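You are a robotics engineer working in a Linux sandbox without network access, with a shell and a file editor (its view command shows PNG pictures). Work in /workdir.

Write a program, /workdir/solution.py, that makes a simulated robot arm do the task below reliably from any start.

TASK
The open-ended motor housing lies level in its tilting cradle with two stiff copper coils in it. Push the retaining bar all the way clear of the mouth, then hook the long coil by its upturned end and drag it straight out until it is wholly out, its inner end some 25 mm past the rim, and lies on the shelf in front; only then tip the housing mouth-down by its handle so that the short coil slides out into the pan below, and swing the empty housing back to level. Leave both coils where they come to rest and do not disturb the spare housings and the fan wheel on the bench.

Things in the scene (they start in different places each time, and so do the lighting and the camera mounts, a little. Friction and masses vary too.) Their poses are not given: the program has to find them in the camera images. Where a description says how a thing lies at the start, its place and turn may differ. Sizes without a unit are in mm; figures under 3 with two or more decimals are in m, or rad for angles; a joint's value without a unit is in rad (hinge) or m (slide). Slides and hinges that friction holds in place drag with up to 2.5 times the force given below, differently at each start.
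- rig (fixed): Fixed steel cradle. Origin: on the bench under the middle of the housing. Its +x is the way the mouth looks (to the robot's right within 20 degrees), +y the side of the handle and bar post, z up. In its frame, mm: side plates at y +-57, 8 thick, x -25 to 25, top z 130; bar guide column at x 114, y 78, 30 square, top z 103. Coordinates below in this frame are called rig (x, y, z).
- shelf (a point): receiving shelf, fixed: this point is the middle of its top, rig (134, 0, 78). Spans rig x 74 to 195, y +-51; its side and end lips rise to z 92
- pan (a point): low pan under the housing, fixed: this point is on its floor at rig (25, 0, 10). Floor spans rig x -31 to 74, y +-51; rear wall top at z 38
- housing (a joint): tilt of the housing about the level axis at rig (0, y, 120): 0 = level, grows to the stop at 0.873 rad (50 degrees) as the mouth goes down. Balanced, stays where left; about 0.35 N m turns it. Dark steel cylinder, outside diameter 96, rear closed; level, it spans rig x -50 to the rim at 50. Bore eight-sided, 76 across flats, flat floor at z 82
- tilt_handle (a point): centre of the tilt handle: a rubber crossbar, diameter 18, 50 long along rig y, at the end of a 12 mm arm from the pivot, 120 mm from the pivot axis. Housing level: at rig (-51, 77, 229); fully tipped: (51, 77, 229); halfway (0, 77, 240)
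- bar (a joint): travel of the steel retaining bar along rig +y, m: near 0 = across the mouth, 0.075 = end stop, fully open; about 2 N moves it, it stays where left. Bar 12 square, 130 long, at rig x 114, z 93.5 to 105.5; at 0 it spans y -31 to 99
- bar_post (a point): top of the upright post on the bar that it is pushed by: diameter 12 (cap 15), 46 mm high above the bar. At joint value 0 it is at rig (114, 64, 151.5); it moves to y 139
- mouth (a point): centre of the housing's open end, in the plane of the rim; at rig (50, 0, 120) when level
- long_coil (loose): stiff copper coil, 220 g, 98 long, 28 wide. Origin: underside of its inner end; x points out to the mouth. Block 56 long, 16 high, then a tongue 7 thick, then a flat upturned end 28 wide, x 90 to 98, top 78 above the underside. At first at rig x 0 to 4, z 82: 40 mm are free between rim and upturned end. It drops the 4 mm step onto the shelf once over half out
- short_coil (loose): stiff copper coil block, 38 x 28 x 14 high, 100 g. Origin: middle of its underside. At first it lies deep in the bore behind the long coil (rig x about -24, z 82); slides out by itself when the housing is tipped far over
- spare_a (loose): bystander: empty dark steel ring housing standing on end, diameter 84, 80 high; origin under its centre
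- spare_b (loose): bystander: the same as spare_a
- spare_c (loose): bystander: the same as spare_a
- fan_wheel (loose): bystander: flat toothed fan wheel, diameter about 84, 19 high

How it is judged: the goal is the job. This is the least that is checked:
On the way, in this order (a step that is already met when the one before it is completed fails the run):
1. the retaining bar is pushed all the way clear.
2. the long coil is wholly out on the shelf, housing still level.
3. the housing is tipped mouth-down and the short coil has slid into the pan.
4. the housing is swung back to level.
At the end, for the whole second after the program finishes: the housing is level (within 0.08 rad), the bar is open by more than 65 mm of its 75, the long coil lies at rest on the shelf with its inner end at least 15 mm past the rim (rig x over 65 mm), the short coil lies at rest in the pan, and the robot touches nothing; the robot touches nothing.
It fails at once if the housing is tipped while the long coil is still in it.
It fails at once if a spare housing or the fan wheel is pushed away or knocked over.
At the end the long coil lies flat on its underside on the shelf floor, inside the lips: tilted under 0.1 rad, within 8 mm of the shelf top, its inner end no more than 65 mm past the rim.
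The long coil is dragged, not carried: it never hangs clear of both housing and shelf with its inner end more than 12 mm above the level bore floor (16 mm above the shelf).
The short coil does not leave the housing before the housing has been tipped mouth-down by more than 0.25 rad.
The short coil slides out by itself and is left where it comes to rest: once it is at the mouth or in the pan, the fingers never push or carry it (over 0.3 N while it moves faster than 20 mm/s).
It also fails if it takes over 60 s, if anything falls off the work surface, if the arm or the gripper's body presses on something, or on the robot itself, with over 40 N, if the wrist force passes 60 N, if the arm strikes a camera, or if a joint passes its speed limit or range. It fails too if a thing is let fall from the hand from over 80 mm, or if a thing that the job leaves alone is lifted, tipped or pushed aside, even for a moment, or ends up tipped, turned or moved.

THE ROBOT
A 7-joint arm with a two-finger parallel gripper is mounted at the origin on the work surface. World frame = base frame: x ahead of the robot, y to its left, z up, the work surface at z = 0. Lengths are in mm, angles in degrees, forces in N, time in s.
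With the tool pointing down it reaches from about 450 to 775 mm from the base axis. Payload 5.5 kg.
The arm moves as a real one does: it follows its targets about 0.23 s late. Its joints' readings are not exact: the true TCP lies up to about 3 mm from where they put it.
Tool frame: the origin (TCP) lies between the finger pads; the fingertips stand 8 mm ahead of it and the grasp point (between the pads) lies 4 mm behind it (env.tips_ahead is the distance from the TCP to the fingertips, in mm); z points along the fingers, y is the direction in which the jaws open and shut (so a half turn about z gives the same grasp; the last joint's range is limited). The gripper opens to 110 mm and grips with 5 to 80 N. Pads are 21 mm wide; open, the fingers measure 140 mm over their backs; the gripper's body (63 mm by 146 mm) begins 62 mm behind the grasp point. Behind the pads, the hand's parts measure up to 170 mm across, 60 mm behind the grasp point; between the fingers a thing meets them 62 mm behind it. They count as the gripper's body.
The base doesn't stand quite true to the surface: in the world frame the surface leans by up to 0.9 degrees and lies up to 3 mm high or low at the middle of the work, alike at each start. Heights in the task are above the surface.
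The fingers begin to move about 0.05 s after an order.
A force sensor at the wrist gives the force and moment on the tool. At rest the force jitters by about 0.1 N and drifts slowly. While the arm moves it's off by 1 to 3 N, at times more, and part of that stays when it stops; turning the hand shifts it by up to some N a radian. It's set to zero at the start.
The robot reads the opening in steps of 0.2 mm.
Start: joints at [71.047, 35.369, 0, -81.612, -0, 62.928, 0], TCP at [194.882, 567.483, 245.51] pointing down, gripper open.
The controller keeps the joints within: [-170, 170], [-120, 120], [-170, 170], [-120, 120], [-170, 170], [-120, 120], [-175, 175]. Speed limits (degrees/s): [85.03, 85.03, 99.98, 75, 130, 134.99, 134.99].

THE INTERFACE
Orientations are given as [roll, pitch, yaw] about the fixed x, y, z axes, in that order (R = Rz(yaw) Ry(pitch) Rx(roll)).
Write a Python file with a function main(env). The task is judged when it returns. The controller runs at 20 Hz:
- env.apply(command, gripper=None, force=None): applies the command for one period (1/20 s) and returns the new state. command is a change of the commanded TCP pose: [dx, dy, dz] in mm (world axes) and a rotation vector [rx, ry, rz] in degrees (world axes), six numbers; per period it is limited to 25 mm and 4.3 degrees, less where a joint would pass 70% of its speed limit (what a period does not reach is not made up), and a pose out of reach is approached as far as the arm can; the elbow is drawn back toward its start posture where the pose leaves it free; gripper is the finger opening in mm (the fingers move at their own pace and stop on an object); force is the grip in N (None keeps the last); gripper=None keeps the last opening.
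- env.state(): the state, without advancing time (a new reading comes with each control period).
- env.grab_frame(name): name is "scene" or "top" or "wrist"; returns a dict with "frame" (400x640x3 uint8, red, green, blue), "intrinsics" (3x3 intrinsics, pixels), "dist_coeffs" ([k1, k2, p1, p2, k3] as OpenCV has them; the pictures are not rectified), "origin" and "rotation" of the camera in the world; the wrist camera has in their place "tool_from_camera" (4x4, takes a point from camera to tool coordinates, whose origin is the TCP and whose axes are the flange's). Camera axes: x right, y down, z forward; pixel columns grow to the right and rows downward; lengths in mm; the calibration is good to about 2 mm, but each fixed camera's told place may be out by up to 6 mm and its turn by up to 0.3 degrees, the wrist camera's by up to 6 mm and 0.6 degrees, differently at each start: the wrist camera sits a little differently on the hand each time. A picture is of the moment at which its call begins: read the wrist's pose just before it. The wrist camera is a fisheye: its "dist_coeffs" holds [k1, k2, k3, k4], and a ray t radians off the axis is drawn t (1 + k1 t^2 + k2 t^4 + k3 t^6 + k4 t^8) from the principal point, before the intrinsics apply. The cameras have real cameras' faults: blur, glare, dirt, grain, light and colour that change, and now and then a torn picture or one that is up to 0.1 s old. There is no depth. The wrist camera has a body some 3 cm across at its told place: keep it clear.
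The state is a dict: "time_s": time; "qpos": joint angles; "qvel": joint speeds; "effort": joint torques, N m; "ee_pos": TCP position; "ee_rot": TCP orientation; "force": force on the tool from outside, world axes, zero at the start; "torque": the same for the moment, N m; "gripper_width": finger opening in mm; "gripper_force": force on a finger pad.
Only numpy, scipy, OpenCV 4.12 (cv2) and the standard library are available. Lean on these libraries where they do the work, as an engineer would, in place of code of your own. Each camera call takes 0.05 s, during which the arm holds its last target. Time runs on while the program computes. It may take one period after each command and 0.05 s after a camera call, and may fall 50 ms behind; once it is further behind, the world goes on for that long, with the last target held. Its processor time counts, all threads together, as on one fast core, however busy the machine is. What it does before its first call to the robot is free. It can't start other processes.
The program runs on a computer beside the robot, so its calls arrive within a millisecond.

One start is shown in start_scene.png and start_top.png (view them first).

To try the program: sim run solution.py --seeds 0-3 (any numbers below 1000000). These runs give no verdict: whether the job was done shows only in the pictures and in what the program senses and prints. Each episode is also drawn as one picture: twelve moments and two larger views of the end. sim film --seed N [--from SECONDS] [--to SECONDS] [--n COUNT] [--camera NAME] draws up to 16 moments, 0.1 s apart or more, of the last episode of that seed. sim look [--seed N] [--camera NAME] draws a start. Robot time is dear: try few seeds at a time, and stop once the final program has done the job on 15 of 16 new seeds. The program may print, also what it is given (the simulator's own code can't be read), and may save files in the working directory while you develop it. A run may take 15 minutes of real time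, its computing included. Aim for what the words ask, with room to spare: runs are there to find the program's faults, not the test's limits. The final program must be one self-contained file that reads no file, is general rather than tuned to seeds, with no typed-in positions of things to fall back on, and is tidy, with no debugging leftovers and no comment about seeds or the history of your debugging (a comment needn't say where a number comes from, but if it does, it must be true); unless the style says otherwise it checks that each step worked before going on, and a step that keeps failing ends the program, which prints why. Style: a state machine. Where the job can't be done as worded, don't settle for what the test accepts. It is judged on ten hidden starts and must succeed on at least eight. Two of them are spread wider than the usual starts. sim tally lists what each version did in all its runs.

View /workdir/start_scene.png

View /workdir/start_top.png

```bash
cd /workdir; ls -la; sim --help; nproc; python3 -c "import cv2,scipy,numpy;print(cv2.__version__,scipy.__version__,numpy.__version__)"; python3 -c "import matplotlib"
```

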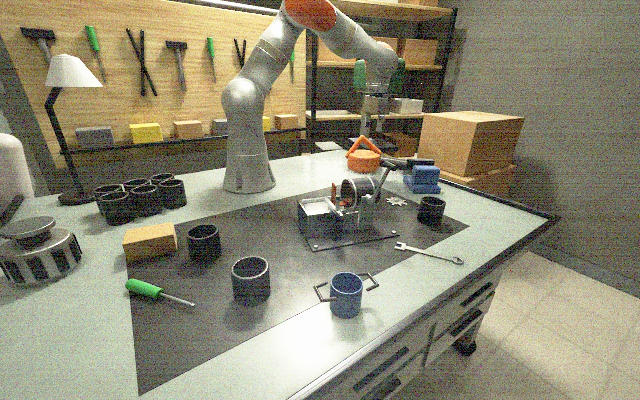

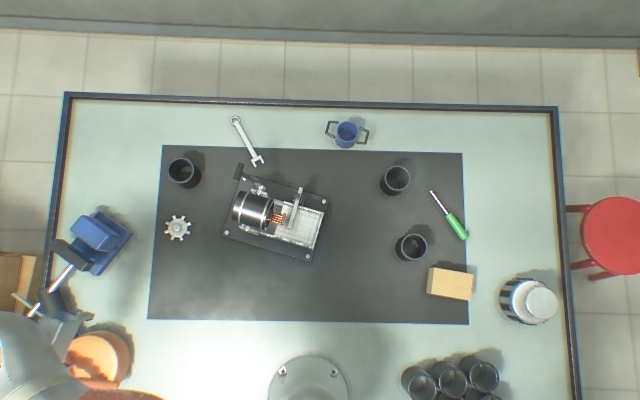

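```text
total 908
drwxr-xr-x  3 agent agent   4096 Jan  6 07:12 .
drwxr-xr-x 23 root  root    4096 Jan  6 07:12 ..
drwxr-xr-x  2 agent agent   4096 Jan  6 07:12 pics
-rw-r--r--  1 agent agent 616683 Jan  1  1970 start_scene.png
-rw-r--r--  1 agent agent 296332 Jan  1  1970 start_top.png
usage: sim [-h] {run,look,film,tally} ...

positional arguments:
  {run,look,film,tally}

options:
  -h, --help            show this help message and exit
4
4.12.0 1.16.1 2.3.5
Traceback (most recent call last):
  File "<string>", line 1, in <module>
    import matplotlib
ModuleNotFoundError: No module named 'matplotlib'
```

```bash
cd /workdir; for c in run look film tally; do sim $c --help; done; ls pics; python3 -c "
import cv2
for n,b in (('top',(200,140,360,280)),('scene',(280,140,440,280))):
    im=cv2.imread(f'start_{n}.png');cv2.imwrite(f'/tmp/{n}.png',cv2.resize(im[b[1]:b[3],b[0]:b[2]],None,fx=6,fy=6,interpolation=cv2.INTER_CUBIC))
"
```

View /tmp/top.png

View /tmp/scene.png

```text
usage: sim run [-h] [--seeds SEEDS] [--film] program

positional arguments:
  program

options:
  -h, --help     show this help message and exit
  --seeds SEEDS
  --film
usage: sim look [-h] [--seed SEED] [--camera CAMERA]

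options:
  -h, --help       show this help message and exit
  --seed SEED
  --camera CAMERA
usage: sim film [-h] [--seed SEED] [--from START] [--to STOP] [--n N]
                [--camera CAMERA]

options:
  -h, --help       show this help message and exit
  --seed SEED
  --from START
  --to STOP
  --n N
  --camera CAMERA
usage: sim tally [-h] [program]

positional arguments:
  program

options:
  -h, --help  show this help message and exit
```

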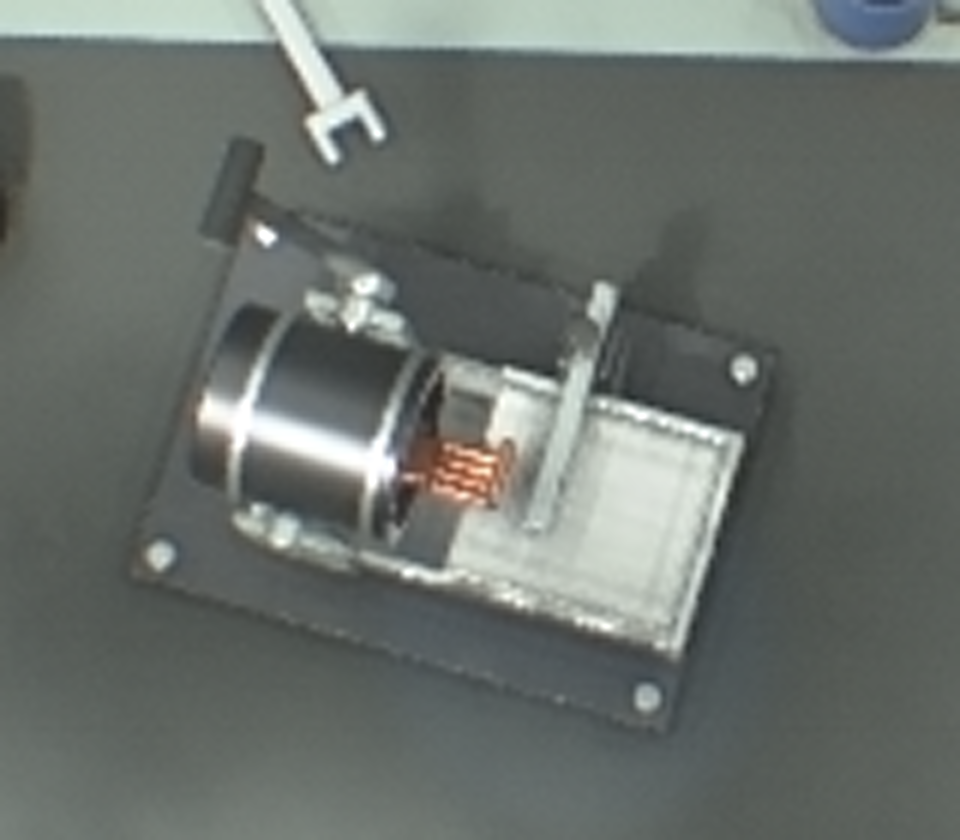

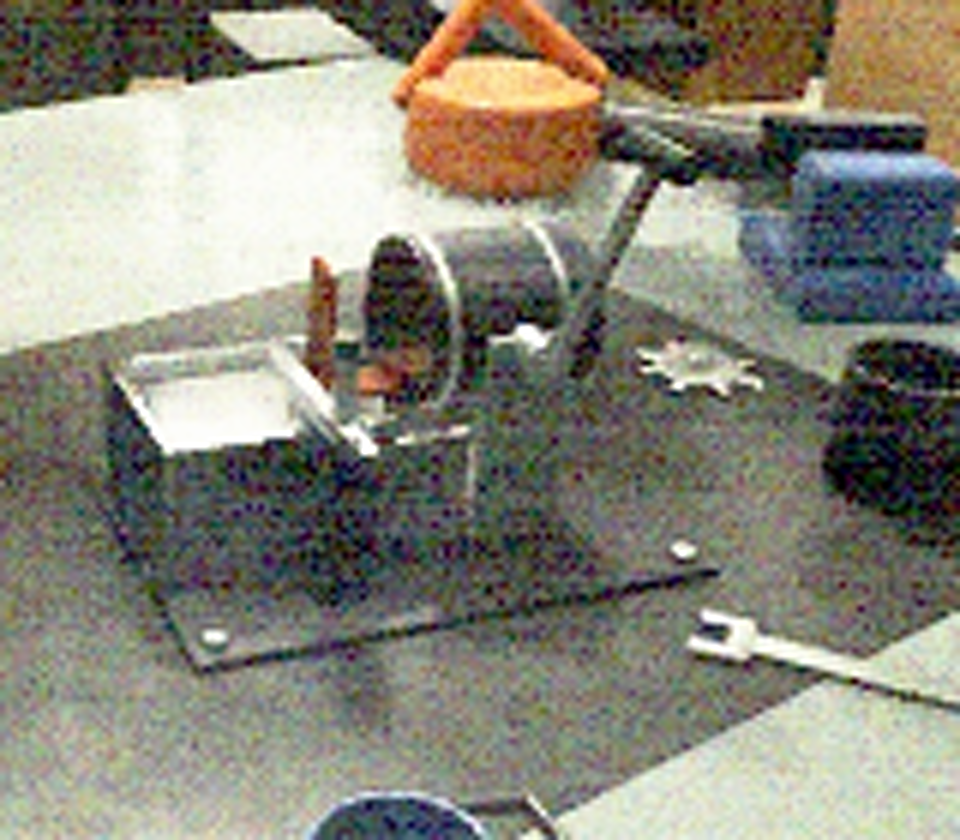

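```bash
cd /workdir; for s in 1 2 3 4 5 6; do sim look --seed $s --camera top; done; sim look --seed 1 --camera wrist; ls pics
```

```text
picture: /workdir/pics/look_1.png
picture: /workdir/pics/look_2.png
picture: /workdir/pics/look_3.png
picture: /workdir/pics/look_4.png
picture: /workdir/pics/look_5.png
picture: /workdir/pics/look_6.png
picture: /workdir/pics/look_7.png
look_1.png
look_2.png
look_3.png
look_4.png
look_5.png
look_6.png
look_7.png
```

```bash
cd /workdir; python3 -c "
import cv2,numpy as np
I=[cv2.imread(f'pics/look_{i}.png') for i in range(1,8)];print([i.shape for i in I])
cv2.imwrite('/tmp/a.png',np.vstack([np.hstack(I[i:i+2]) for i in (0,2,4)]))"
```

View /tmp/a.png

View /workdir/pics/look_7.png

```text
[(400, 640, 3), (400, 640, 3), (400, 640, 3), (400, 640, 3), (400, 640, 3), (400, 640, 3), (400, 640, 3)]
```

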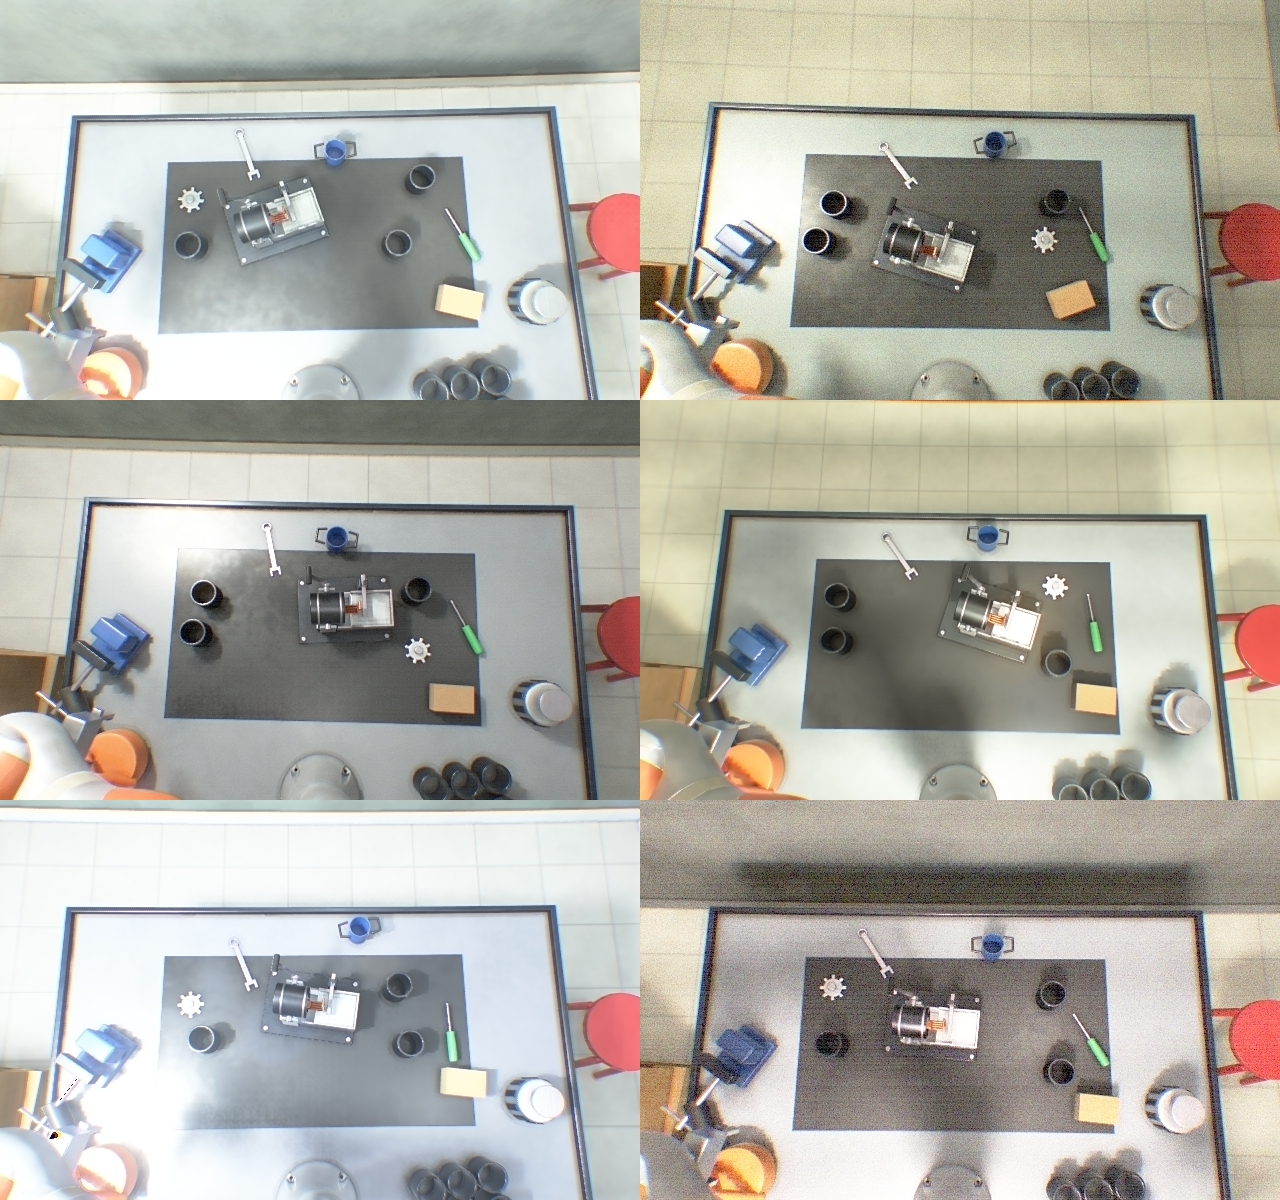

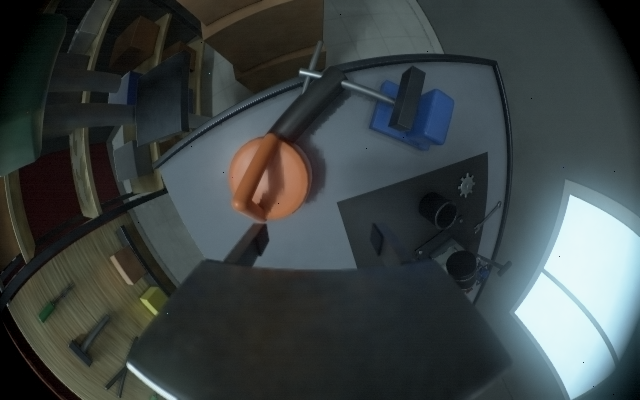

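```bash
cd /workdir; mkdir -p data; cat > dump.py <<'E'
import numpy as np, pickle, time
def main(env):
    s=env.state()
    d={n:[env.grab_frame(n) for _ in range(3 if n=='top' else 1)] for n in ('top','scene','wrist')}
    d['state']=s
    pickle.dump(d,open('data/start_%d.pkl'%(int(d['top'][0]['origin'][0]*1000)),'wb'))
    np.set_printoptions(precision=3,suppress=True)
    print(s, env.tips_ahead)
    for n in ('top','scene','wrist'):
        print(n,{k:v for k,v in d[n][0].items() if k!='frame'})
E
sim run dump.py --seeds 0-1; sim run dump.py --seeds 2-11 | grep -i seed; ls data pics
```

```text
seed 0: ran (1.55 s)
  peaks (forces smoothed over 0.04 s; joint_speed as a share of its limit): {'wrist_N': 0.05, 'joint_speed': 0.0}
  printed:
    {'time_s': 0.0, 'qpos': array([ 71.045,  35.368,   0.003, -81.612,  -0.   ,  62.924,   0.003]), 'qvel': array([-0.21 , -0.084, -0.193,  0.   ,  0.111,  0.325,  0.034]), 'effort': array([  0.111, -59.863,  -0.459,  24.773,  -0.646,  -0.009,   0.013]), 'ee_pos': array([194.879, 567.508, 245.521]), 'ee_rot': array([ 179.998,    0.096, -108.955]), 'force': array([0., 0., 0.]), 'torque': array([-0.001, -0.001, -0.002]), 'gripper_force': 0.0, 'gripper_width': 110.432} 8.0
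    top {'intrinsics': array([[396.5,   0. , 321. ],
           [  0. , 396.5, 210.4],
           [  0. ,   0. ,   1. ]]), 'dist_coeffs': array([0.036, 0.   , 0.   , 0.   , 0.   ]), 'origin': array([ 368.712,  -12.569, 1274.849]), 'rotation': array([-169.736,   -0.37 ,  -90.418])}
    scene {'intrinsics': array([[274.593,   0.   , 319.5  ],
           [  0.   , 274.593, 199.5  ],
           [  0.   ,   0.   ,   1.   ]]), 'dist_coeffs': array([-0.009,  0.012,  0.   ,  0.   ,  0.   ]), 'origin': array([1132.603, -411.001,  483.75 ]), 'rotation': array([-115.804,   -0.007,   54.796])}
    wrist {'intrinsics': array([[152.5 ,   0.  , 320.5 ],
           [  0.  , 152.2 , 197.15],
           [  0.  ,   0.  ,   1.  ]]), 'dist_coeffs': array([ 0.101, -0.018,  0.   ,  0.   ]), 'tool_from_camera': array([[   0.   ,    0.948,    0.318,  -82.346],
           [  -1.   ,    0.   ,   -0.   ,    2.356],
           [  -0.   ,   -0.318,    0.948, -128.989],
           [   0.   ,    0.   ,    0.   ,    1.   ]])}
seed 1: ran (1.55 s)
  peaks (forces smoothed over 0.04 s; joint_speed as a share of its limit): {'wrist_N': 0.05, 'joint_speed': 0.0}
  printed:
    {'time_s': 0.0, 'qpos': array([ 71.047,  35.369,   0.   , -81.613,   0.   ,  62.929,  -0.001]), 'qvel': array([-0.178, -0.001,  0.232,  0.193,  0.139,  0.157,  0.098]), 'effort': array([  0.113, -59.849,  -0.452,  24.789,  -0.633,  -0.004,   0.012]), 'ee_pos': array([194.87 , 567.472, 245.495]), 'ee_rot': array([ 179.999,    0.089, -108.952]), 'force': array([0., 0., 0.]), 'torque': array([ 0.002, -0.005,  0.001]), 'gripper_force': 0.0, 'gripper_width': 110.432} 8.0
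    top {'intrinsics': array([[396.5,   0. , 321. ],
           [  0. , 396.5, 210.4],
           [  0. ,   0. ,   1. ]]), 'dist_coeffs': array([0.036, 0.   , 0.   , 0.   , 0.   ]), 'origin': array([ 351.194,   -1.897, 1295.848]), 'rotation': array([-169.254,   -0.011,  -91.137])}
    scene {'intrinsics': array([[274.593,   0.   , 319.5  ],
           [  0.   , 274.593, 199.5  ],
           [  0.   ,   0.   ,   1.   ]]), 'dist_coeffs': array([-0.009,  0.012,  0.   ,  0.   ,  0.   ]), 'origin': array([1135.419, -432.595,  445.479]), 'rotation': array([-112.999,   -0.32 ,   53.117])}
    wrist {'intrinsics': array([[152.5 ,   0.  , 320.5 ],
           [  0.  , 152.2 , 197.15],
           [  0.  ,   0.  ,   1.  ]]), 'dist_coeffs': array([ 0.101, -0.018,  0.   ,  0.   ]), 'tool_from_camera': array([[   0.   ,    0.948,    0.318,  -82.347],
           [  -1.   ,    0.   ,   -0.   ,    2.359],
           [  -0.   ,   -0.318,    0.948, -128.99 ],
           [   0.   ,    0.   ,    0.   ,    1.   ]])}
2 run
seed 2: ran (1.55 s)
seed 3: ran (1.55 s)
seed 4: ran (1.55 s)
seed 5: ran (1.55 s)
seed 6: ran (1.55 s)
seed 7: ran (1.55 s)
seed 8: ran (1.55 s)
seed 9: ran (1.55 s)
seed 10: ran (1.55 s)
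seed 11: ran (1.55 s)
data:
start_347999.pkl
start_351193.pkl
start_352247.pkl
start_358149.pkl
start_361152.pkl
start_361557.pkl
start_362620.pkl
start_368712.pkl
start_375649.pkl
start_383149.pkl
start_387994.pkl
start_388317.pkl

pics:
look_1.png
look_2.png
look_3.png
look_4.png
look_5.png
look_6.png
look_7.png
```

```bash
cd /workdir; cat > rect.py <<'E'
import pickle,glob,cv2,numpy as np
from scipy.spatial.transform import Rotation as R
out=[]
for f in sorted(glob.glob('data/start_*')):
    d=pickle.load(open(f,'rb'));c=d['top'][0]
    im=np.median([t['frame'] for t in d['top']],0).astype(np.uint8)
    Rw=R.from_euler('xyz',c['rotation'],degrees=True).as_matrix()
    Y,X=np.meshgrid(np.arange(320,-400,-1.5),np.arange(850,350,-1.5))
    P=(np.stack([X,Y,0*X+78],-1).reshape(-1,3)-c['origin'])@Rw
    uv=cv2.projectPoints(P,np.zeros(3),np.zeros(3),c['intrinsics'],c['dist_coeffs'])[0].reshape(*X.shape,2).astype(np.float32)
    out.append(cv2.remap(im,uv,None,cv2.INTER_CUBIC)[...,::-1])
cv2.imwrite('/tmp/a.png',np.vstack([np.hstack(out[i:i+3]) for i in range(0,12,3)]))
E
python3 rect.py
```

View /tmp/a.png

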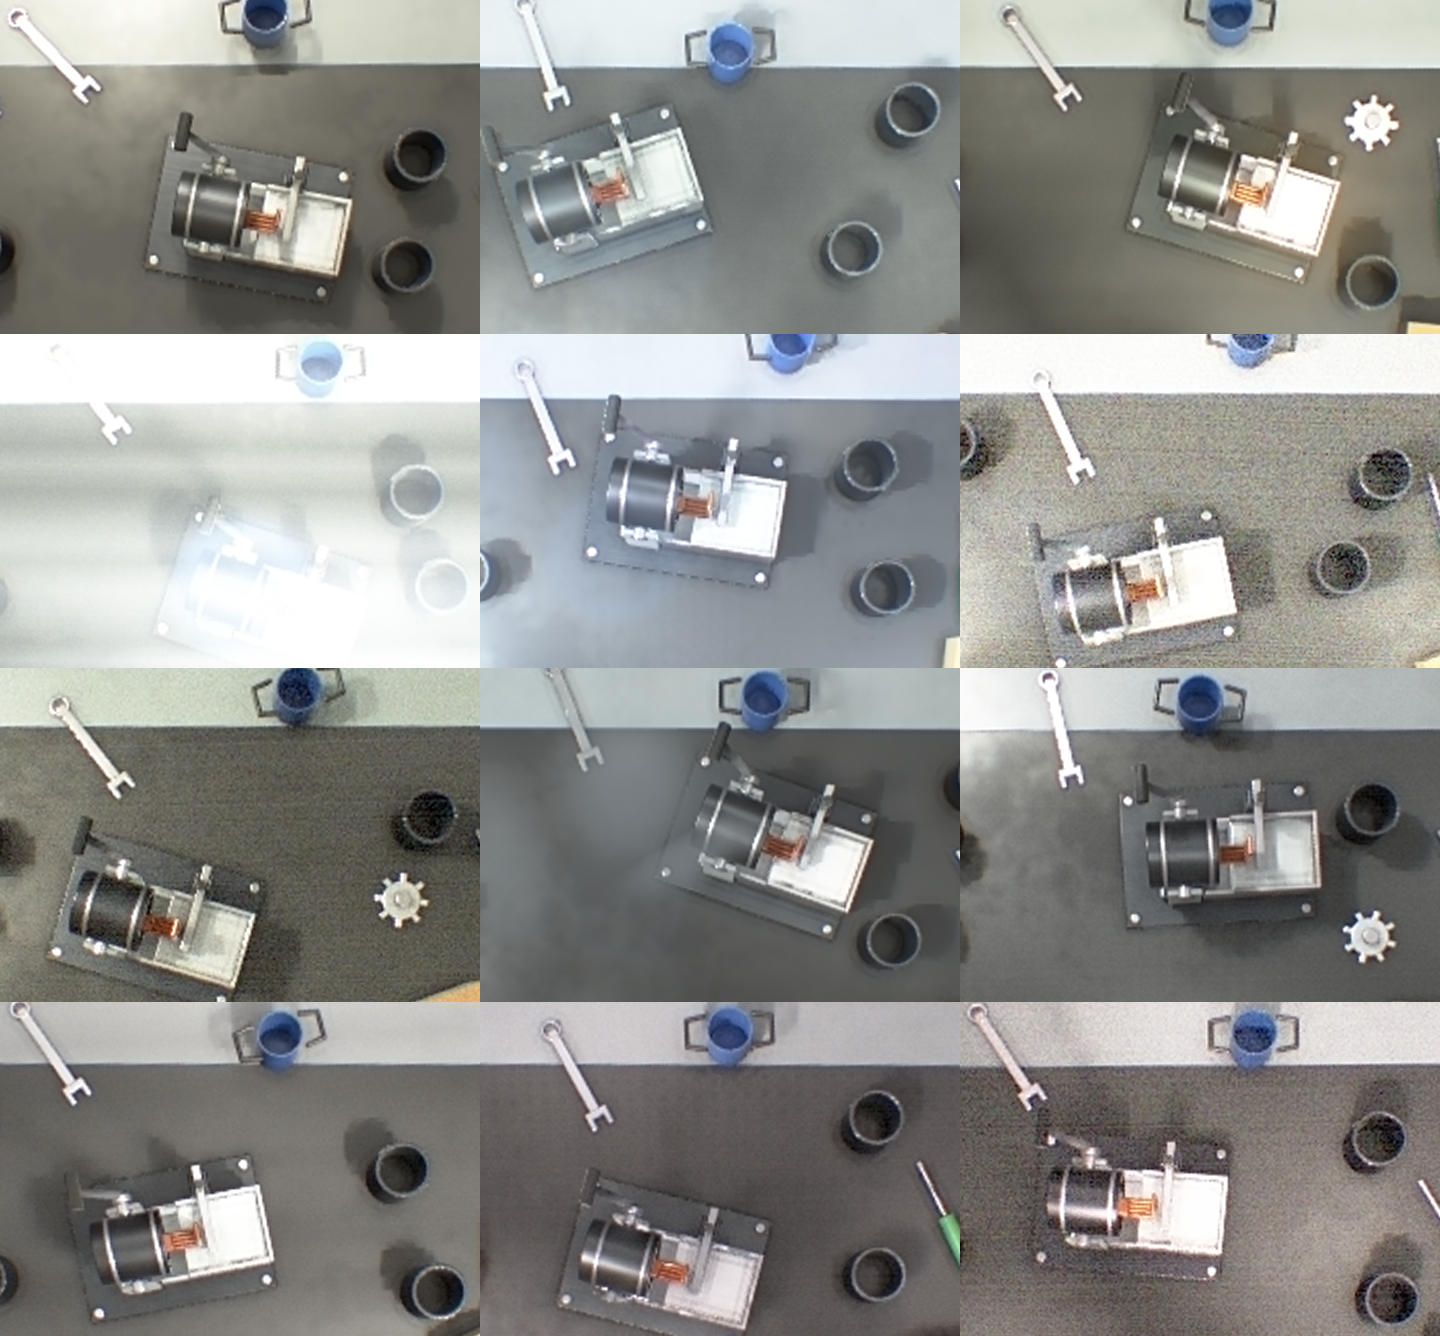

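```bash
cd /workdir; cat > dump2.py <<'E'
import numpy as np, pickle, time
from scipy.spatial.transform import Rotation as R
def main(env):
    s=env.state(); C=[np.array(s['ee_pos']),R.from_euler('xyz',s['ee_rot'],degrees=True)]
    d={'top':[env.grab_frame('top') for _ in range(3)],'scene':[env.grab_frame('scene') for _ in range(3)],'w':[]}
    def move(p,yaw,T,settle=10):
        p0,r0=C; r1=R.from_euler('xyz',[180,0,yaw],degrees=True); rv=(r1*r0.inv()).as_rotvec(degrees=True)
        n=int(T*20);u=(1-np.cos(np.linspace(0,np.pi,n+1)))/2
        for du in np.diff(u): env.apply(np.r_[(np.array(p)-p0)*du,rv*du],gripper=110)
        C[:]=[np.array(p,float),r1]
        for i in range(settle):
            s=env.apply(np.zeros(6))
            if i%3==0:print(i,np.round(s['ee_pos']-C[0],2),end=' ')
        if settle:
            print('\n',np.round(s['ee_rot'],2),np.round(s['qpos']),np.round(s['force'],2),s['time_s'])
            d['w'].append([(env.state(),env.grab_frame('wrist')) for _ in range(3)])
    move([260,500,330],-120,1,0)
    move([500,0,330],180,2.6)
    move([500,0,280],180,1)
    move([550,0,280],90,2.2)
    move([550,-70,280],90,1)
    pickle.dump(d,open('data/w_%d.pkl'%(int(d['top'][0]['origin'][0]*1000)),'wb'))
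E
sim run dump2.py --seeds 3-4; python3 -c "
import pickle,glob,cv2,numpy as np
for k,f in enumerate(sorted(glob.glob('data/w_*'))):
    d=pickle.load(open(f,'rb'));I=[w[0][1]['frame'][...,::-1] for w in d['w']]
    cv2.imwrite(f'/tmp/w{k}.png',cv2.resize(np.vstack([np.hstack(I[:2]),np.hstack(I[2:])]),None,fx=1.5,fy=1.5,interpolation=cv2.INTER_CUBIC))
"
```

View /tmp/w0.png

View /tmp/w1.png

```text
seed 3: ran (12.0 s)
  peaks (forces smoothed over 0.04 s; joint_speed as a share of its limit): {'wrist_N': 1.12, 'joint_speed': 0.44}
  printed:
    0 [-3.88  8.71  0.03] 3 [-1.22  2.78 -0.  ] 6 [-0.35  0.78  0.  ] 9 [-0.09  0.21 -0.  ] 
     [-180.     -0.   -179.97] [ 14.  19. -18. -94.   6.  68.  -5.] [-0.07 -0.36 -0.  ] 4.4
    0 [ 0.04 -0.02  5.1 ] 3 [-0.   -0.04  1.61] 6 [ 0.01 -0.02  0.47] 9 [ 0.02 -0.01  0.16] 
     [-180.   -0. -180.] [  8.  21. -10. -98.   4.  61.  -4.] [ 0.05 -0.4  -0.07] 6.05
    0 [-1.16 -0.    0.01] 3 [-0.36  0.    0.  ] 6 [-0.09 -0.01  0.01] 9 [-0.   -0.01 -0.  ] 
     [-180.      0.     90.06] [ 11.  28. -15. -89.   8.  64.  84.] [-0.42 -0.42 -0.38] 8.9
    0 [0.09 7.12 0.01] 3 [0.05 2.23 0.01] 6 [ 0.03  0.66 -0.  ] 9 [ 0.02  0.2  -0.  ] 
     [-180.   -0.   90.] [ -0.  28.  -9. -88.   5.  64.  79.] [-0.51 -0.45 -0.25] 10.55
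seed 4: ran (12.0 s)
  peaks (forces smoothed over 0.04 s; joint_speed as a share of its limit): {'wrist_N': 1.13, 'joint_speed': 0.44}
  printed:
    0 [-3.88  8.68  0.02] 3 [-1.24  2.7  -0.05] 6 [-0.33  0.77 -0.01] 9 [-0.08  0.21 -0.01] 
     [-180.     -0.   -179.98] [ 14.  19. -18. -94.   6.  68.  -5.] [0.12 0.71 0.14] 4.4
    0 [ 0.04 -0.01  5.09] 3 [ 0.   -0.01  1.58] 6 [ 0.   -0.01  0.46] 9 [ 0.01 -0.04  0.12] 
     [-180.     -0.    179.99] [  8.  21. -10. -98.   4.  61.  -4.] [ 0.2   0.89 -0.03] 6.05
    0 [-1.16 -0.01  0.02] 3 [-0.37 -0.03 -0.03] 6 [-0.1   0.01 -0.04] 9 [-0.03 -0.04 -0.  ] 
     [-180.      0.     90.05] [ 11.  28. -15. -89.   8.  64.  84.] [0.98 0.83 0.01] 8.9
    0 [ 0.09  7.12 -0.01] 3 [ 0.03  2.22 -0.01] 6 [0.04 0.59 0.  ] 9 [ 0.01  0.17 -0.02] 
     [-180.    0.   90.] [ -0.  28.  -9. -88.   5.  64.  79.] [0.81 0.91 0.21] 10.55
seed 3 drawn, picture: /workdir/pics/film_14_3.png
seed 4 drawn, picture: /workdir/pics/film_14_4.png
2 run
```

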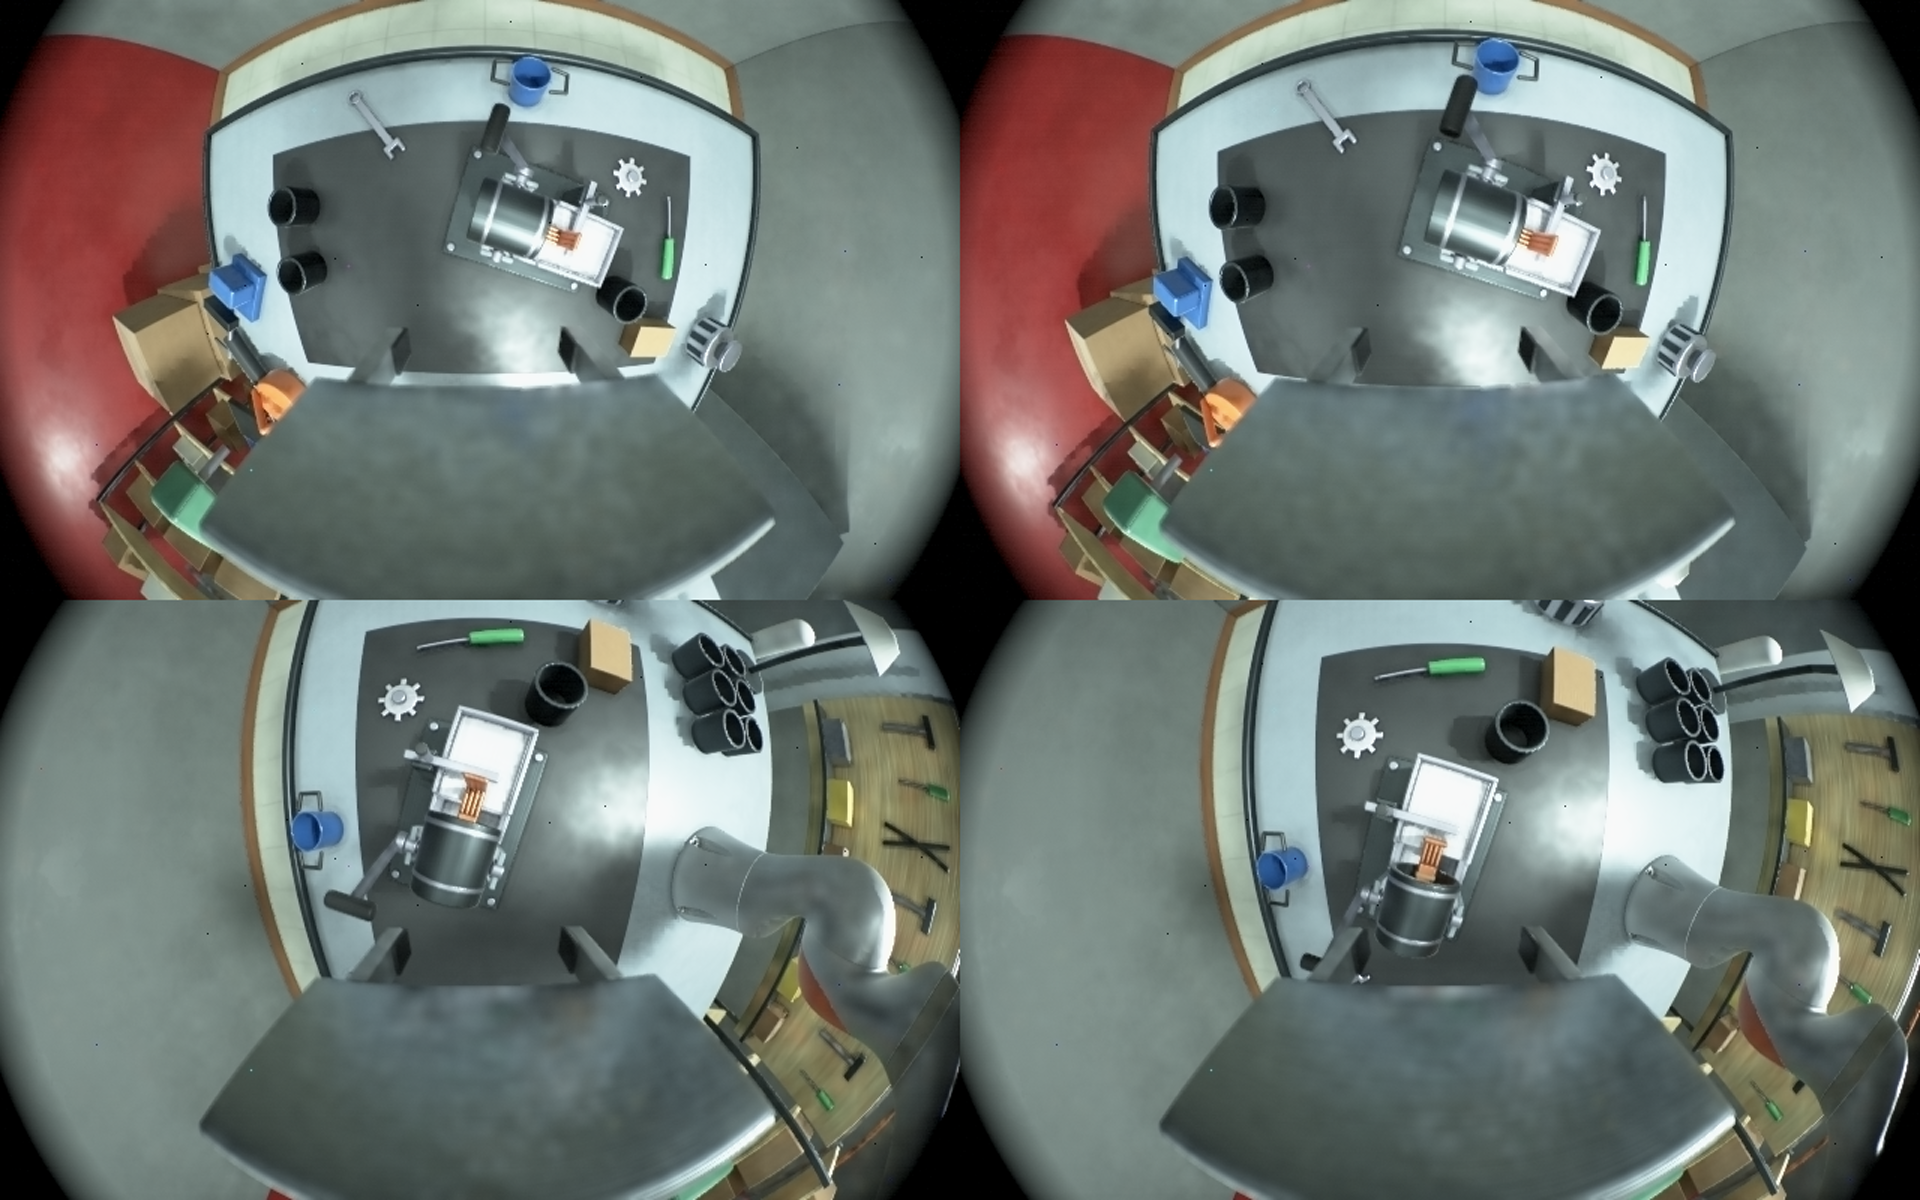

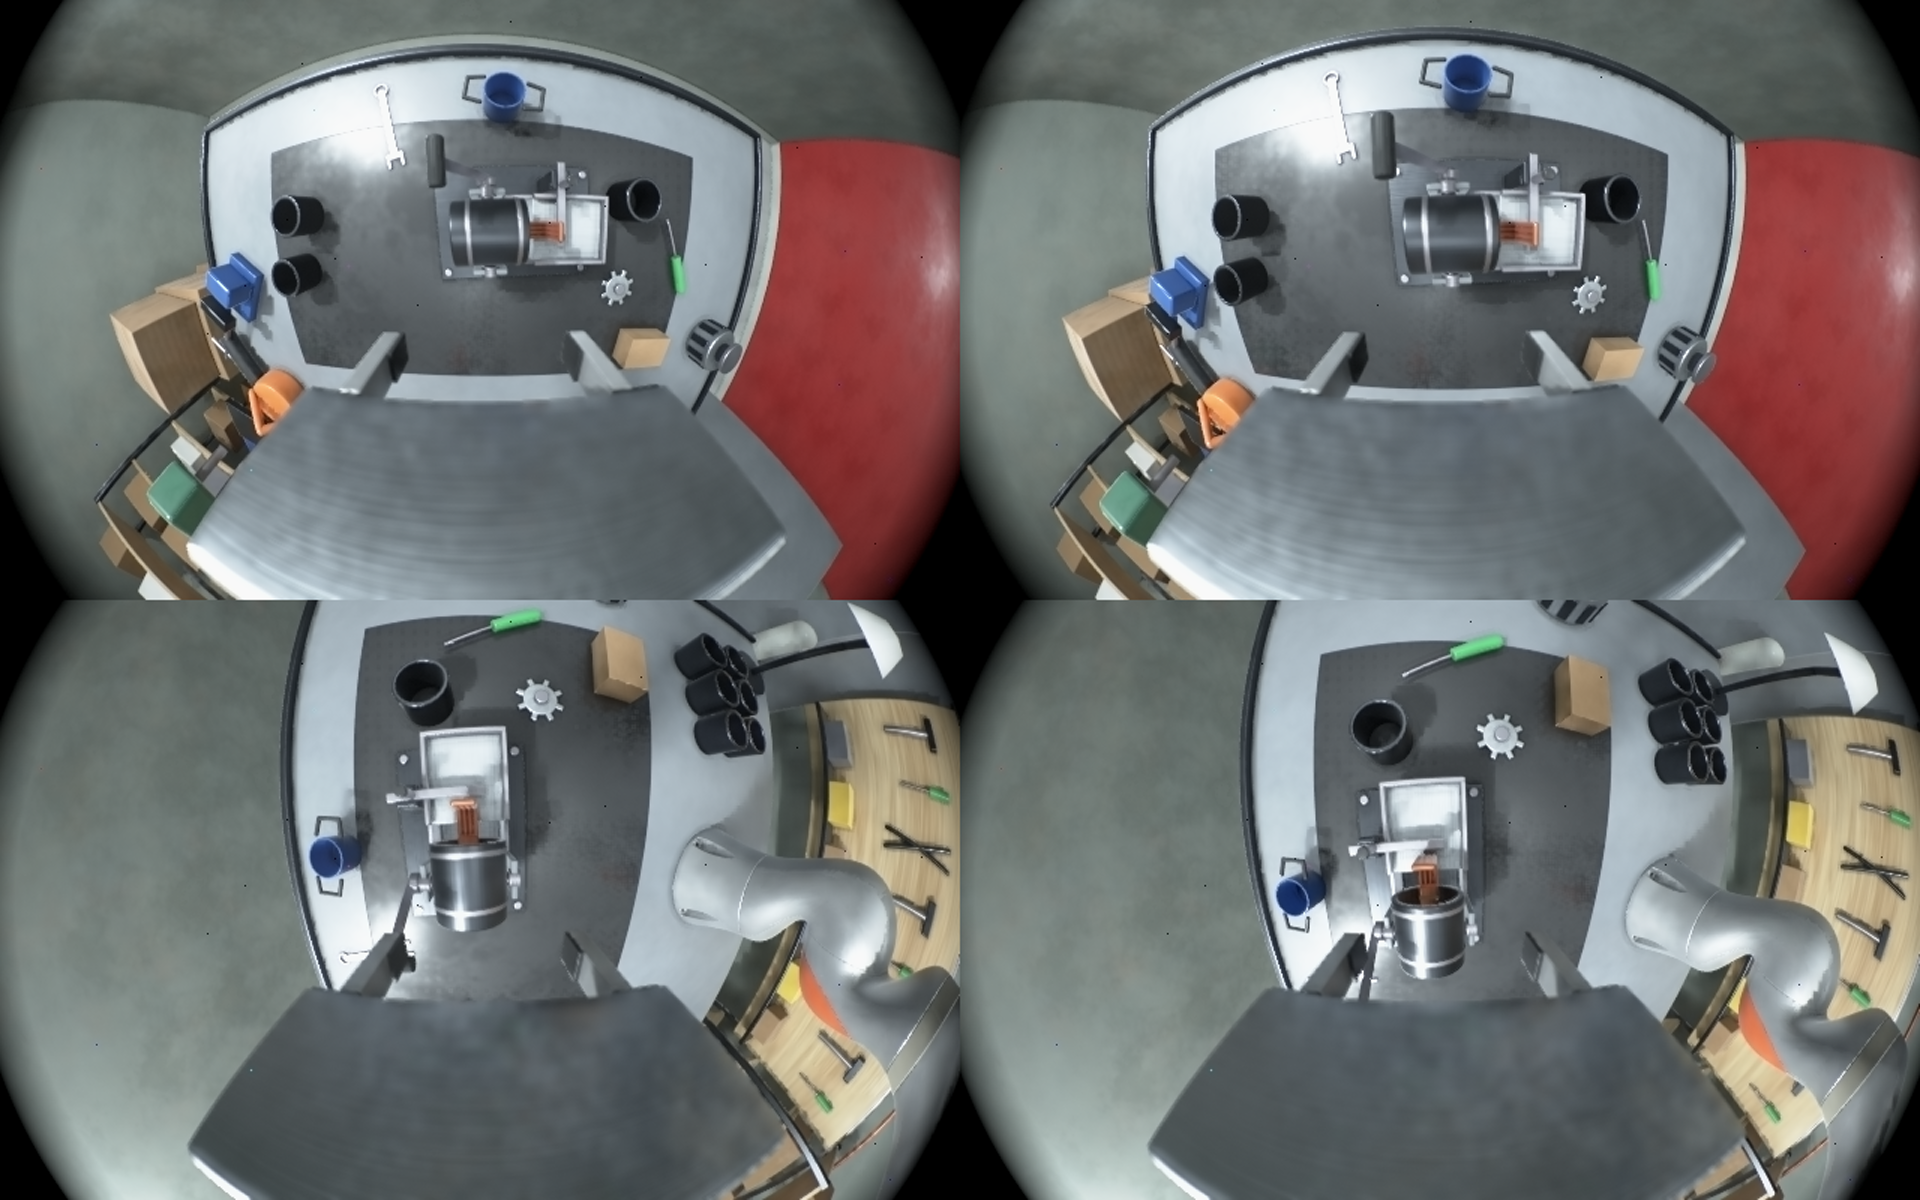

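```bash
cd /workdir; cat > vis.py <<'E'
import pickle,glob,cv2,numpy as np
from scipy.spatial.transform import Rotation as R
def cam(s,c):
    T=np.eye(4);T[:3,:3]=R.from_euler('xyz',s['ee_rot'],degrees=True).as_matrix();T[:3,3]=s['ee_pos']
    return T@c['tool_from_camera']
def proj(P,T,c):
    Q=(P.reshape(-1,3)-T[:3,3])@T[:3,:3]
    return cv2.fisheye.distortPoints((Q[:,:2]/Q[:,2:])[None],c['intrinsics'],np.array(c['dist_coeffs']))[0].reshape(*P.shape[:-1],2)
E
python3 -c "
from vis import *
out=[]
for k,f in enumerate(sorted(glob.glob('data/w_*'))):
    d=pickle.load(open(f,'rb'))
    for i,(x,y) in ((1,(275,45)),(2,(215,50)),(3,(210,85))):
        im=np.mean([w[1]['frame'] for w in d['w'][i]],0).astype(np.uint8)[...,::-1]
        out.append(cv2.resize(im[y:y+180,x:x+160],None,fx=4,fy=4,interpolation=cv2.INTER_CUBIC))
cv2.imwrite('/tmp/a.png',np.vstack([np.hstack(out[:3]),np.hstack(out[3:])]))
"
```

View /tmp/a.png

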